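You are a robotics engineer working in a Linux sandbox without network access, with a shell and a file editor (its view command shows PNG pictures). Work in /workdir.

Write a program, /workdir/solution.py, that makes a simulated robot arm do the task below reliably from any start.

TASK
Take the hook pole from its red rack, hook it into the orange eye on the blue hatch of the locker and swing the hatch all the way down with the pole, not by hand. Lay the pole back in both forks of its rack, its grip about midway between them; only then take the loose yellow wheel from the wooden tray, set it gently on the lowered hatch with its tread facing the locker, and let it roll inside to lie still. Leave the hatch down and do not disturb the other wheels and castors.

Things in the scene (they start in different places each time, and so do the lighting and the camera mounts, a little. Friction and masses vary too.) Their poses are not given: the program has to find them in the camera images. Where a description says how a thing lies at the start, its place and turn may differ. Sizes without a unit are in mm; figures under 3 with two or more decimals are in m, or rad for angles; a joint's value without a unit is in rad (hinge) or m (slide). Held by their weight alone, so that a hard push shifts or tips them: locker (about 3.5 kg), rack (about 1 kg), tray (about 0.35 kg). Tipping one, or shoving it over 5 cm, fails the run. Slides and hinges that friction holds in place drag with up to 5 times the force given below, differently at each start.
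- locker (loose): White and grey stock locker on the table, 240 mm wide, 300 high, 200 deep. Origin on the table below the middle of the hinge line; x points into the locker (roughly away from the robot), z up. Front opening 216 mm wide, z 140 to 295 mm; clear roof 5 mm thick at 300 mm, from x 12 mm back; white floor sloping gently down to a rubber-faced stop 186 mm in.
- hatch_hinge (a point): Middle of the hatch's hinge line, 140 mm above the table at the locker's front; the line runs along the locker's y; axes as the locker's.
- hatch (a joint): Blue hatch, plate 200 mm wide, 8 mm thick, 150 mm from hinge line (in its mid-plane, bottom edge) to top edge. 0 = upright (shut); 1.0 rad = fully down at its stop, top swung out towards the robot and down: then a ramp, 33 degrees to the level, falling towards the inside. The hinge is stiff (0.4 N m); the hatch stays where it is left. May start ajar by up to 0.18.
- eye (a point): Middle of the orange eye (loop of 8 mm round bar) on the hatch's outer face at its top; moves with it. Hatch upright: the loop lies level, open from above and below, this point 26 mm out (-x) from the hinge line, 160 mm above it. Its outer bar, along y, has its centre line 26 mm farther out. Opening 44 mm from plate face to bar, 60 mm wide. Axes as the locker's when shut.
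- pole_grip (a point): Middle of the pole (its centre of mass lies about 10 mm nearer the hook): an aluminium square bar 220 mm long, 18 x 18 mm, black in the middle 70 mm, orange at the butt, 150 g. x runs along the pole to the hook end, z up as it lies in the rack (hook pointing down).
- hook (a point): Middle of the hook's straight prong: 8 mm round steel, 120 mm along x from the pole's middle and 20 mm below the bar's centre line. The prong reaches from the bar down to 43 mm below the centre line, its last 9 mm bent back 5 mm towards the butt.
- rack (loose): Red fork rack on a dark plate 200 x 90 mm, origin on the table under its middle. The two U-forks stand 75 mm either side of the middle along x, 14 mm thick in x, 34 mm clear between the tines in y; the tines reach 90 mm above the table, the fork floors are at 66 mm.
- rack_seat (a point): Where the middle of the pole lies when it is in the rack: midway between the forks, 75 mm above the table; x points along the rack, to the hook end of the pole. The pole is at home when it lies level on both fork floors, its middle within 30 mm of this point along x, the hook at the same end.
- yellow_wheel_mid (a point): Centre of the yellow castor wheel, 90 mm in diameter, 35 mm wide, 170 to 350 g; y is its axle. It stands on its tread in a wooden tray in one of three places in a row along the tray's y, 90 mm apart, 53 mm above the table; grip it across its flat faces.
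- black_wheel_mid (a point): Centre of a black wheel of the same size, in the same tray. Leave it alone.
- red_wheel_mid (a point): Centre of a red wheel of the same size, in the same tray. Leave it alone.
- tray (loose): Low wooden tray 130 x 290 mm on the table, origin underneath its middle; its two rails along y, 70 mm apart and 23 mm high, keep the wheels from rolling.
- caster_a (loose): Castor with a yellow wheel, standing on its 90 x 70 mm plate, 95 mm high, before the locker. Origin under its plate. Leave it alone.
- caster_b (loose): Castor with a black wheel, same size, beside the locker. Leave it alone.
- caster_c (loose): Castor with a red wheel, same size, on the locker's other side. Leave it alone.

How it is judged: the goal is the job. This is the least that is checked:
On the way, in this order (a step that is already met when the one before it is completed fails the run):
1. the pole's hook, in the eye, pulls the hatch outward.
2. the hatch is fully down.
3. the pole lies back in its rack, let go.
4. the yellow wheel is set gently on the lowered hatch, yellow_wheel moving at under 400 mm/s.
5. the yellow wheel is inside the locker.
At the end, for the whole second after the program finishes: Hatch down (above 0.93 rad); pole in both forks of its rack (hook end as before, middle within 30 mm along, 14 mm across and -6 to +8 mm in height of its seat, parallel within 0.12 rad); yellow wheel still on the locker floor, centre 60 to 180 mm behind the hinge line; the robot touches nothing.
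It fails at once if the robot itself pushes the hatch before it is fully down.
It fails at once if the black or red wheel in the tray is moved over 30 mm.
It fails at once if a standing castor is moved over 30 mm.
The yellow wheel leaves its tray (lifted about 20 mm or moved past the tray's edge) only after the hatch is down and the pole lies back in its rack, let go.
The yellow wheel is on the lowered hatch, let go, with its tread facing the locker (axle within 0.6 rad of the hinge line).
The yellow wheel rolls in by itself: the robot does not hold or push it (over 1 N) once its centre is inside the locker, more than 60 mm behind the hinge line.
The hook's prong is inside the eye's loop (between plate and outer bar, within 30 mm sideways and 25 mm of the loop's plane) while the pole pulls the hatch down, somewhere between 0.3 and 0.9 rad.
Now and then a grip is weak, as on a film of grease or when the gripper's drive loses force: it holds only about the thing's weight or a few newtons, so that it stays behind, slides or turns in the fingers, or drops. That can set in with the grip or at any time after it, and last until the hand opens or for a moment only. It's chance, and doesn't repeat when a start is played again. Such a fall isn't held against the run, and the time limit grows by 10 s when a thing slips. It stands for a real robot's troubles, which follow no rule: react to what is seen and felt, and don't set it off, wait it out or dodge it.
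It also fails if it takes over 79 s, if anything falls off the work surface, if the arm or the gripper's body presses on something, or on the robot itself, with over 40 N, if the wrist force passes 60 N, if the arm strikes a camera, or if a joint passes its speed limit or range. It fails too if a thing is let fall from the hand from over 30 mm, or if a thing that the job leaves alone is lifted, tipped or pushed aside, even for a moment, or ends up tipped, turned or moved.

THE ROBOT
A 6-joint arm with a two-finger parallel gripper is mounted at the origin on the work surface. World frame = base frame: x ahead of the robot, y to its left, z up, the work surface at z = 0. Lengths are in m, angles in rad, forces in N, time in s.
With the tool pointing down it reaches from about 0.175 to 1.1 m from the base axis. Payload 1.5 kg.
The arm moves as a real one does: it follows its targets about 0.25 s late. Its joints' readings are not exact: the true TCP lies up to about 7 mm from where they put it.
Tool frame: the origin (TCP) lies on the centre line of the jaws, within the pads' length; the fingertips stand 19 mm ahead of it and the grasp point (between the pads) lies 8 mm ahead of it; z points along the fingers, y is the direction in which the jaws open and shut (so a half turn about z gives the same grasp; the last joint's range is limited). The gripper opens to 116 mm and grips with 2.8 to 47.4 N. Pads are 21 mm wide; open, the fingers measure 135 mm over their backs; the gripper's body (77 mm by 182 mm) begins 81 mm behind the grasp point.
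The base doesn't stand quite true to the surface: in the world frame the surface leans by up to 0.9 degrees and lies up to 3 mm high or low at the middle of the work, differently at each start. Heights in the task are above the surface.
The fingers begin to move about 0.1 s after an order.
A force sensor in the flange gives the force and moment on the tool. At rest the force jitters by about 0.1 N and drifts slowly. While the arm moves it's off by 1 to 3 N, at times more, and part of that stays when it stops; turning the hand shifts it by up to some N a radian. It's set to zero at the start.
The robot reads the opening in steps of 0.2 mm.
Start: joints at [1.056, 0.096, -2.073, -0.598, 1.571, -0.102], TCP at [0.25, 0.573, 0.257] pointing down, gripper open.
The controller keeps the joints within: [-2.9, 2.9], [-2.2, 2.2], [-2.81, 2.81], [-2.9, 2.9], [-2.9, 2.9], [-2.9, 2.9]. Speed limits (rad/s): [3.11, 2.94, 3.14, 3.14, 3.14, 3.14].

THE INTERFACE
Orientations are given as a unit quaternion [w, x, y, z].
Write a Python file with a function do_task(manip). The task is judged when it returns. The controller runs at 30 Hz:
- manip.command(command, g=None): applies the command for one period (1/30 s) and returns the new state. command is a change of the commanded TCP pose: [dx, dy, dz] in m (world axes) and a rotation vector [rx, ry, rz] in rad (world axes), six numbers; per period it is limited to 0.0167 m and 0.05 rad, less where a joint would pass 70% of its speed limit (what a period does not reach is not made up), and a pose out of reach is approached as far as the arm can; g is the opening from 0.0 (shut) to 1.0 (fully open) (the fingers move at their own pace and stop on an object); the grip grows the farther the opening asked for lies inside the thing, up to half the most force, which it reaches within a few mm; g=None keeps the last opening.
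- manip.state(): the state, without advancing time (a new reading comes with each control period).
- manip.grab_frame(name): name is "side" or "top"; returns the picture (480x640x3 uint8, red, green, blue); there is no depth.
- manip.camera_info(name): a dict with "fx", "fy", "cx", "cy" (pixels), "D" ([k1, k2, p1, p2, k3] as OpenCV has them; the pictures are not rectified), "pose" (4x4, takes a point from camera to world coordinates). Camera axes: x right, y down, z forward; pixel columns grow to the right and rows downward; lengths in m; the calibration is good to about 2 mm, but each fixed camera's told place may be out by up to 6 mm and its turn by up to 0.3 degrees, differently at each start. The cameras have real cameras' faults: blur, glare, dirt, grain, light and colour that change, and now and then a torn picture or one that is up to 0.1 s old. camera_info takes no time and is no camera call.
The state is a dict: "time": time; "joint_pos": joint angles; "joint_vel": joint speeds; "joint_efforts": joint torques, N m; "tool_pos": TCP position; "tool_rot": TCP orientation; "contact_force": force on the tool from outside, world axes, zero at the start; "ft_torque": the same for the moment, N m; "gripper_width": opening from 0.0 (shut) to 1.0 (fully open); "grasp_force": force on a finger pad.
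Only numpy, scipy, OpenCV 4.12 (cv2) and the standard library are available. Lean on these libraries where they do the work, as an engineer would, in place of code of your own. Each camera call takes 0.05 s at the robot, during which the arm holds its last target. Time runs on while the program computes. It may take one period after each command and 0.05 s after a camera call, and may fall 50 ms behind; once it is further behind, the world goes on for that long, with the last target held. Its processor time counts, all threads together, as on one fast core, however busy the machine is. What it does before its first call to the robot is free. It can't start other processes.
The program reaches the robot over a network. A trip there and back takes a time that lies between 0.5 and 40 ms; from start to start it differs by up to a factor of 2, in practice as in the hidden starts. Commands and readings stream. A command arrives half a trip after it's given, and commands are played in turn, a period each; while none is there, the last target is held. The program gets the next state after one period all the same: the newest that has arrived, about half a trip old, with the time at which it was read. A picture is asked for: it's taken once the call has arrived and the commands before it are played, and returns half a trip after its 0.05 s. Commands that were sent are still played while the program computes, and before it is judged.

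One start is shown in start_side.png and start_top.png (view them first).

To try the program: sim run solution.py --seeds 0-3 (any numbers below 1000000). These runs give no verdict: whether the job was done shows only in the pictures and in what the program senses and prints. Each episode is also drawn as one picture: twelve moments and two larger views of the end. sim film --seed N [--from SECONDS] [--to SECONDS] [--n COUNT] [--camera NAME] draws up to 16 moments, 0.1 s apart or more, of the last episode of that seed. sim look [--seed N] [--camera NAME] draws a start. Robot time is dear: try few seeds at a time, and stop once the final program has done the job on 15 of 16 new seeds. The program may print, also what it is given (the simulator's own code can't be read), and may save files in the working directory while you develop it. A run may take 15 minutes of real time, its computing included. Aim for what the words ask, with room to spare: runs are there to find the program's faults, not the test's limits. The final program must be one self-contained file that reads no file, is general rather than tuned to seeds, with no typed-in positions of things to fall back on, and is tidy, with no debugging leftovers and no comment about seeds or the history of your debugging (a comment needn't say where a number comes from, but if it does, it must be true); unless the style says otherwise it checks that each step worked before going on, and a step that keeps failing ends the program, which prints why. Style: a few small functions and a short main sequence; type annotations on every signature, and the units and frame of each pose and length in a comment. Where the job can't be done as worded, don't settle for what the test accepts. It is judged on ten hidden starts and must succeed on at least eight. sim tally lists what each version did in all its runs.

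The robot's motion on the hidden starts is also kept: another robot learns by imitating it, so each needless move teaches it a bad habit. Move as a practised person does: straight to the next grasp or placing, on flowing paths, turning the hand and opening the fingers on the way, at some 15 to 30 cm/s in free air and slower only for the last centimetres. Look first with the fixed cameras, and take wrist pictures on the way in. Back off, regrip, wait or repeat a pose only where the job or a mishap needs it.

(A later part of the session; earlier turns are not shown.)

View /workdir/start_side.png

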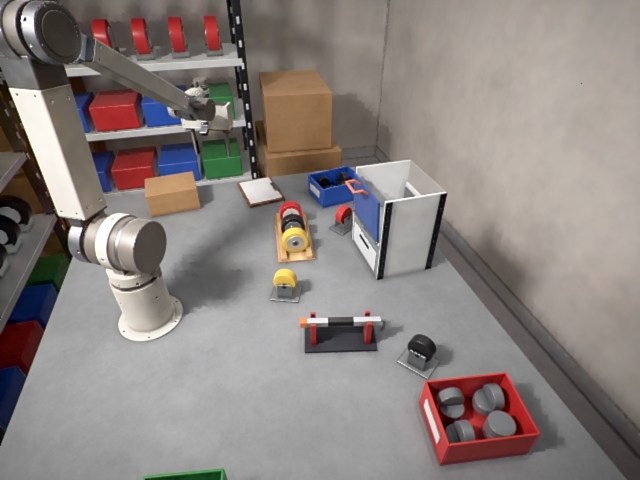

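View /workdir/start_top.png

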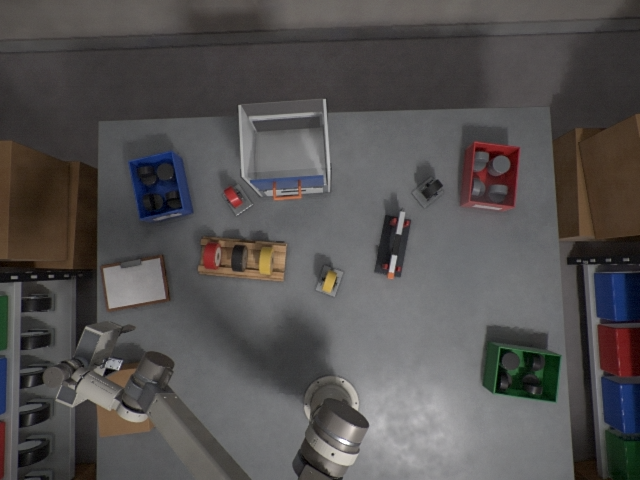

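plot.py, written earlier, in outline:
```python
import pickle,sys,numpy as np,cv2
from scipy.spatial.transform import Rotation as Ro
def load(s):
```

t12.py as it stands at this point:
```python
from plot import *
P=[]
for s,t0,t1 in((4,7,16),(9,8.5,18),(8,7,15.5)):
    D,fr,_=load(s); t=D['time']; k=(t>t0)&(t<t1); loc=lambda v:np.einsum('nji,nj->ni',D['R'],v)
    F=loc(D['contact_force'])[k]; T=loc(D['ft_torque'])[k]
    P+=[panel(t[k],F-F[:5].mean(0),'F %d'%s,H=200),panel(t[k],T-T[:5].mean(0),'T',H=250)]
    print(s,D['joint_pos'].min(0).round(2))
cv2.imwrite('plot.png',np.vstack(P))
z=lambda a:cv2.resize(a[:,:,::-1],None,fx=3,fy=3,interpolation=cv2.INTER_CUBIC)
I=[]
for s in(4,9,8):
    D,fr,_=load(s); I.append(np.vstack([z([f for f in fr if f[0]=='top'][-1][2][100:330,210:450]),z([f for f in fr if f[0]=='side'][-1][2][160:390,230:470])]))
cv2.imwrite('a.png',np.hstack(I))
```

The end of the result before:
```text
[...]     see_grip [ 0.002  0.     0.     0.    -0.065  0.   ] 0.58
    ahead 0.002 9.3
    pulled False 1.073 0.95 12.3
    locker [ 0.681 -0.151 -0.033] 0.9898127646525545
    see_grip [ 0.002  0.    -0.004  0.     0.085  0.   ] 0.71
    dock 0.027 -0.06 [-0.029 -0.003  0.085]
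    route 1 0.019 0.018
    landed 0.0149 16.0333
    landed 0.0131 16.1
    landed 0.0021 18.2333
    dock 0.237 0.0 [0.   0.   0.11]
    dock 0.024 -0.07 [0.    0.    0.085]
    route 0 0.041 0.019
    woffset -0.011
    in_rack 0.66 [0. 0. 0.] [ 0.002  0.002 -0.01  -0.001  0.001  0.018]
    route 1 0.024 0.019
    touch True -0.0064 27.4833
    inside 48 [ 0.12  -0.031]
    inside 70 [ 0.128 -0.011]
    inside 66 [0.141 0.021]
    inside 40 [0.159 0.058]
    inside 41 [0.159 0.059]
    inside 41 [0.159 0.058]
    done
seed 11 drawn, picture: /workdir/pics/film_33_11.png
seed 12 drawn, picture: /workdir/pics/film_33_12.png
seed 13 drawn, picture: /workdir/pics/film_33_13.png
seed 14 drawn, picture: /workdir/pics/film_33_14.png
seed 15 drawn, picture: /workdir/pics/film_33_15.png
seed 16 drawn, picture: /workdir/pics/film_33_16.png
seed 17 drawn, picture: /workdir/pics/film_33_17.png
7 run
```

```bash
cd /workdir; cat > t12.py <<'E'
from plot import *
P=[]
for s,t0,t1 in eval(sys.argv[1]):
    D,fr,_=load(s); t=D['time']; k=(t>t0)&(t<t1); loc=lambda v:np.einsum('nji,nj->ni',D['R'],v)
    F=loc(D['contact_force'])[k]; T=loc(D['ft_torque'])[k]
    P+=[np.hstack([panel(t[k],F-F[:5].mean(0),'F %d'%s,900,240),panel(t[k],T-T[:5].mean(0),'T',900,240)])]
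    print(s,D['joint_pos'].min(0).round(2))
cv2.imwrite('plot.png',np.vstack(P))
z=lambda a:cv2.resize(a[:,:,::-1],None,fx=2,fy=2,interpolation=cv2.INTER_CUBIC)
I=[]
for s in eval(sys.argv[2]):
    D,fr,_=load(s); I.append(z([f for f in fr if f[0]=='top'][-1][2][100:330,190:450]))
if I: cv2.imwrite('a.png',np.hstack(I))
E
python3 t12.py "[(11,7.8,13),(13,7.2,12.5),(14,8.8,14),(16,8.7,14),(17,8.8,14),(17,14.5,19)]" "[13,15,17,14]"
```

View /workdir/plot.png

View /workdir/a.png

```text
11 [-0.35 -0.52 -2.72 -1.13  1.57 -0.24]
13 [-0.89 -0.55 -2.68 -1.17  1.53 -0.72]
14 [-0.53 -0.48 -2.7  -1.55  1.46 -0.51]
16 [-0.55 -0.53 -2.73 -1.19  1.5  -0.33]
17 [-0.66 -0.39 -2.71 -1.38  1.55 -0.78]
17 [-0.66 -0.39 -2.71 -1.38  1.55 -0.78]
```

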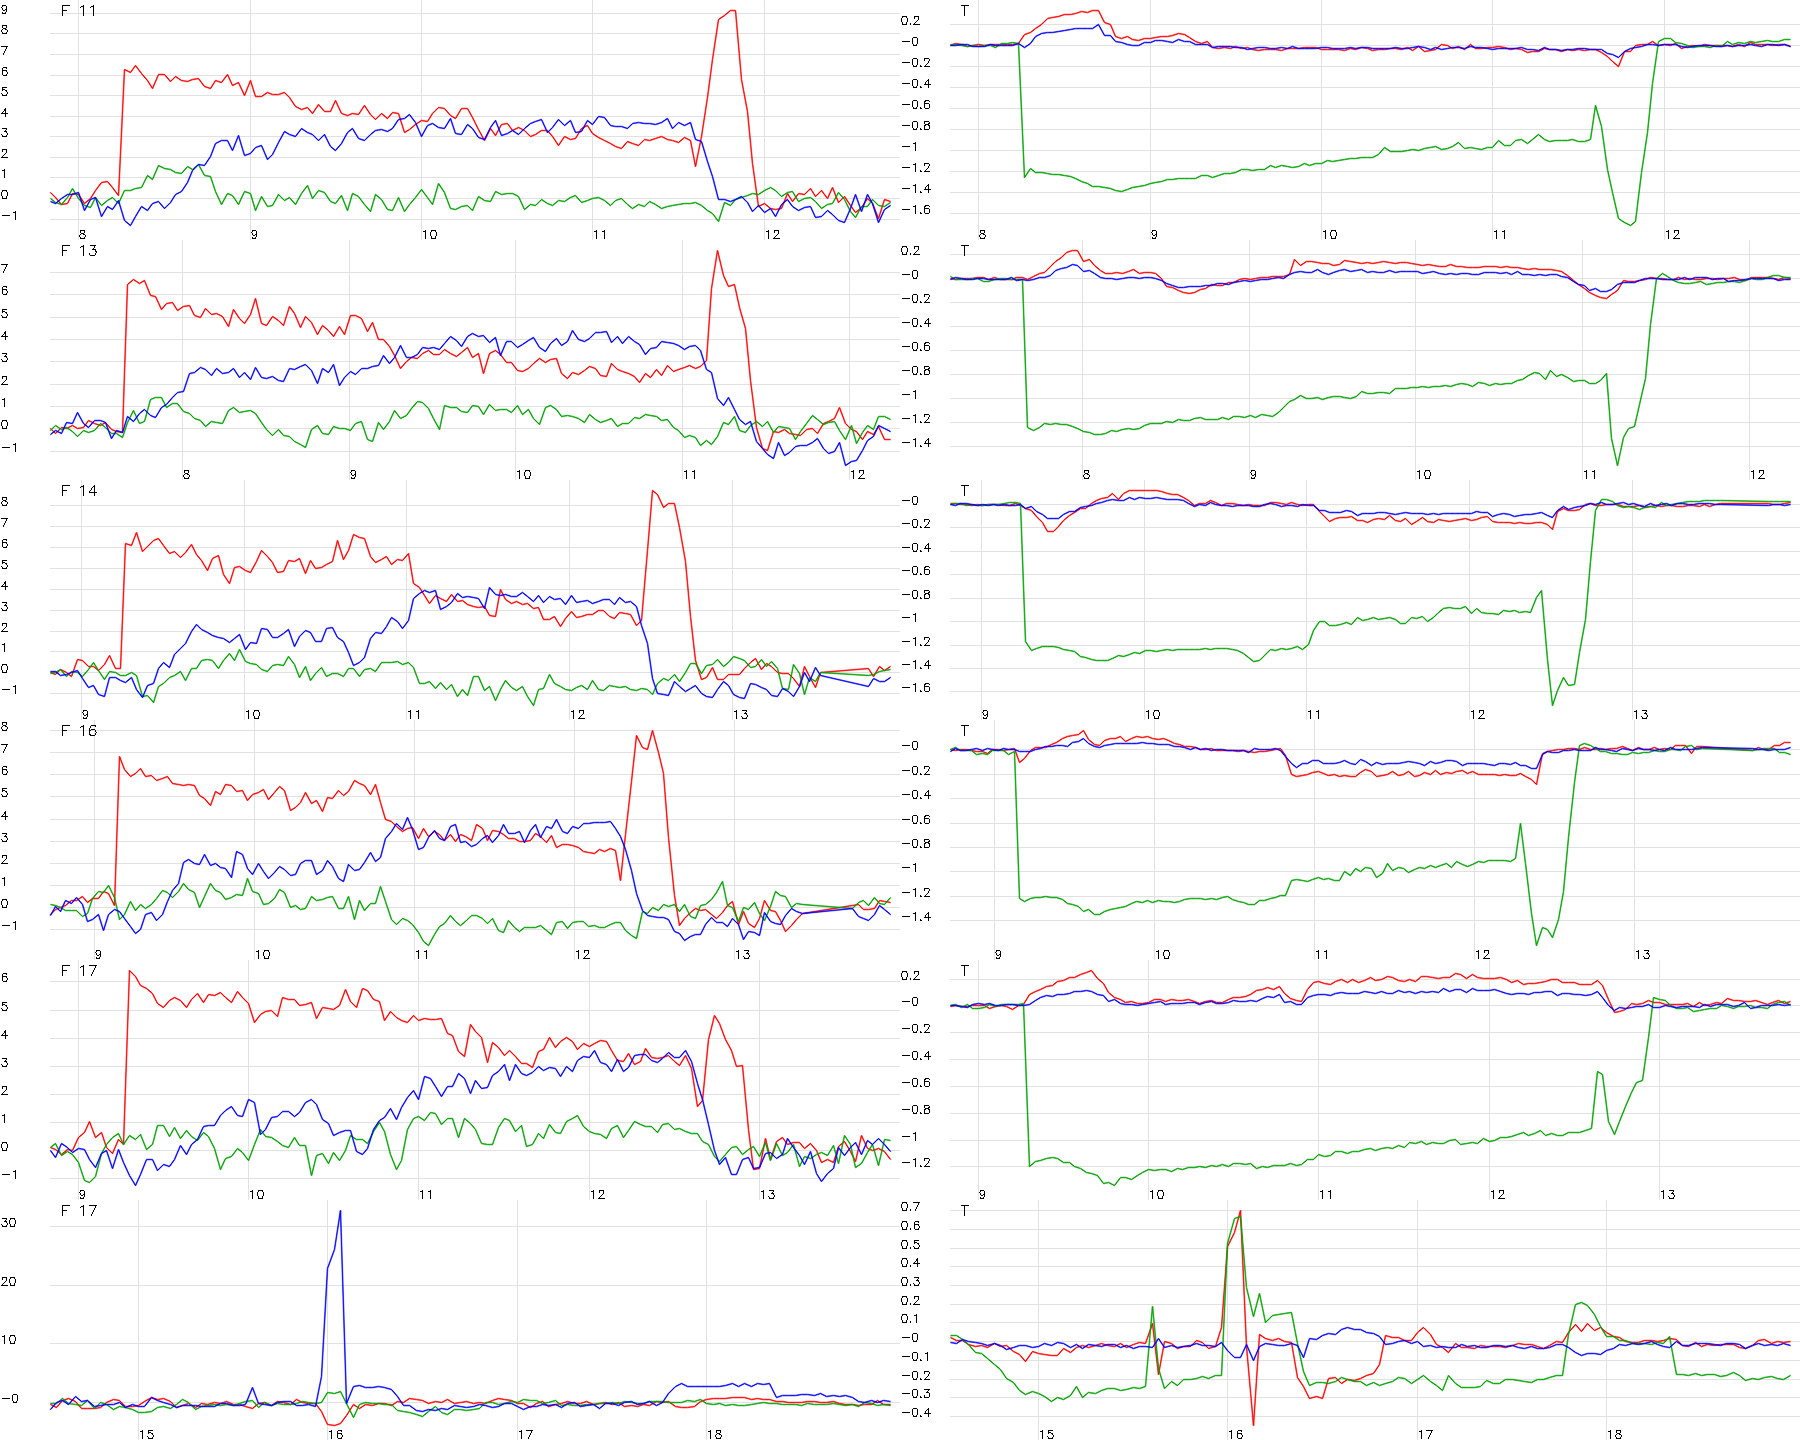

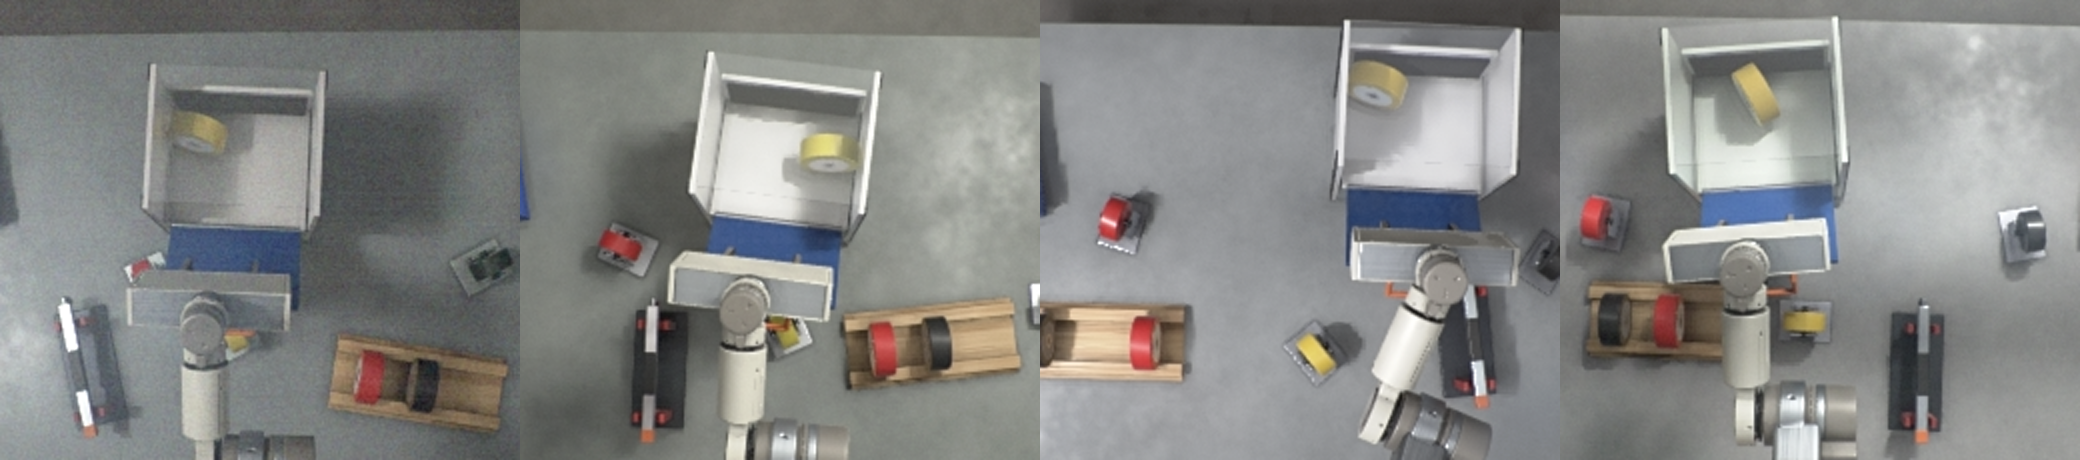

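```bash
cd /workdir; cat > t13.py <<'E'
from plot import *
np.set_printoptions(linewidth=200,suppress=True)
for s in eval(sys.argv[1]):
    D,fr,_=load(s); k0=np.argmax(D['grasp_force']>20); T=np.einsum('nji,nj->ni',D['R'],D['ft_torque'])
    print(s,(D['gripper_width'][k0-13:k0+2]*116).round(0),'\n  ',(T[k0-13:k0+2,0]-T[k0-14:k0-10,0].mean()).round(2))
D,fr,_=load(17); t=D['time'];k0=np.argmax(D['grasp_force']>20)
for k in np.flatnonzero((t>15.2)&(t<16.1))[::3]: print('%.2f'%t[k],((D['tool_pos'][k]-D['tool_pos'][k0])@D['R'][k0]*1000).round(1))
E
python3 t13.py [17,16,15,14,13,12,11,9,8]
```

```text
17 [64. 64. 62. 60. 56. 52. 48. 44. 39. 35. 30. 26. 22. 18. 18.] 
   [ 0.   -0.01  0.    0.01  0.    0.01 -0.01 -0.   -0.    0.    0.    0.07 -0.03  0.24  0.11]
16 [64. 64. 62. 60. 56. 52. 48. 44. 39. 35. 30. 26. 22. 18. 18.] 
   [-0.   -0.   -0.    0.02  0.01  0.01  0.01  0.01  0.    0.   -0.01 -0.01  0.02 -0.19  0.01]
15 [64. 63. 60. 57. 53. 49. 44. 40. 36. 32. 27. 23. 18. 18. 18.] 
   [-0.01 -0.   -0.   -0.   -0.01 -0.01 -0.    0.    0.    0.01 -0.03 -0.1  -0.1  -0.05 -0.06]
14 [64. 63. 60. 57. 53. 49. 44. 40. 36. 32. 27. 23. 18. 18. 18.] 
   [ 0.   -0.01  0.01 -0.    0.01 -0.   -0.    0.01  0.    0.   -0.01 -0.29 -0.11  0.15  0.09]
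13 [64. 64. 62. 60. 56. 52. 48. 44. 39. 35. 30. 26. 22. 18. 18.] 
   [-0.   -0.   -0.01  0.   -0.02 -0.01  0.01 -0.01 -0.01 -0.01  0.02 -0.03 -0.06  0.28 -0.09]
12 [64. 63. 60. 57. 53. 49. 44. 40. 36. 32. 27. 23. 18. 18. 18.] 
   [ 0.    0.   -0.01  0.01  0.01  0.01  0.01  0.01  0.01 -0.   -0.11 -0.04 -0.06  0.18  0.14]
11 [64. 64. 62. 60. 56. 52. 48. 44. 39. 35. 30. 26. 22. 18. 18.] 
   [-0.    0.01 -0.   -0.   -0.    0.   -0.01 -0.01 -0.    0.    0.01 -0.   -0.09  0.24 -0.08]
9 [64. 64. 62. 60. 56. 52. 48. 44. 39. 35. 30. 26. 22. 18. 18.] 
   [-0.   -0.01  0.    0.01  0.    0.01  0.01  0.    0.    0.01  0.   -0.08 -0.08  0.23  0.02]
8 [64. 63. 60. 57. 53. 49. 44. 40. 36. 32. 27. 23. 18. 18. 18.] 
   [-0.01  0.    0.   -0.   -0.   -0.    0.    0.01  0.   -0.    0.   -0.   -0.43 -0.01 -0.06]
15.23 [-31.9   9.8  56.6]
15.33 [-27.7   7.5  46.7]
15.43 [-23.8   5.9  39.8]
15.53 [-20.1   4.8  34.7]
15.63 [-16.3   3.5  30.4]
15.73 [-13.1   3.1  25.5]
15.83 [-10.9   3.3  20.3]
15.93 [-9.2  3.5 15.5]
16.03 [-6.3  1.7 13.7]
```

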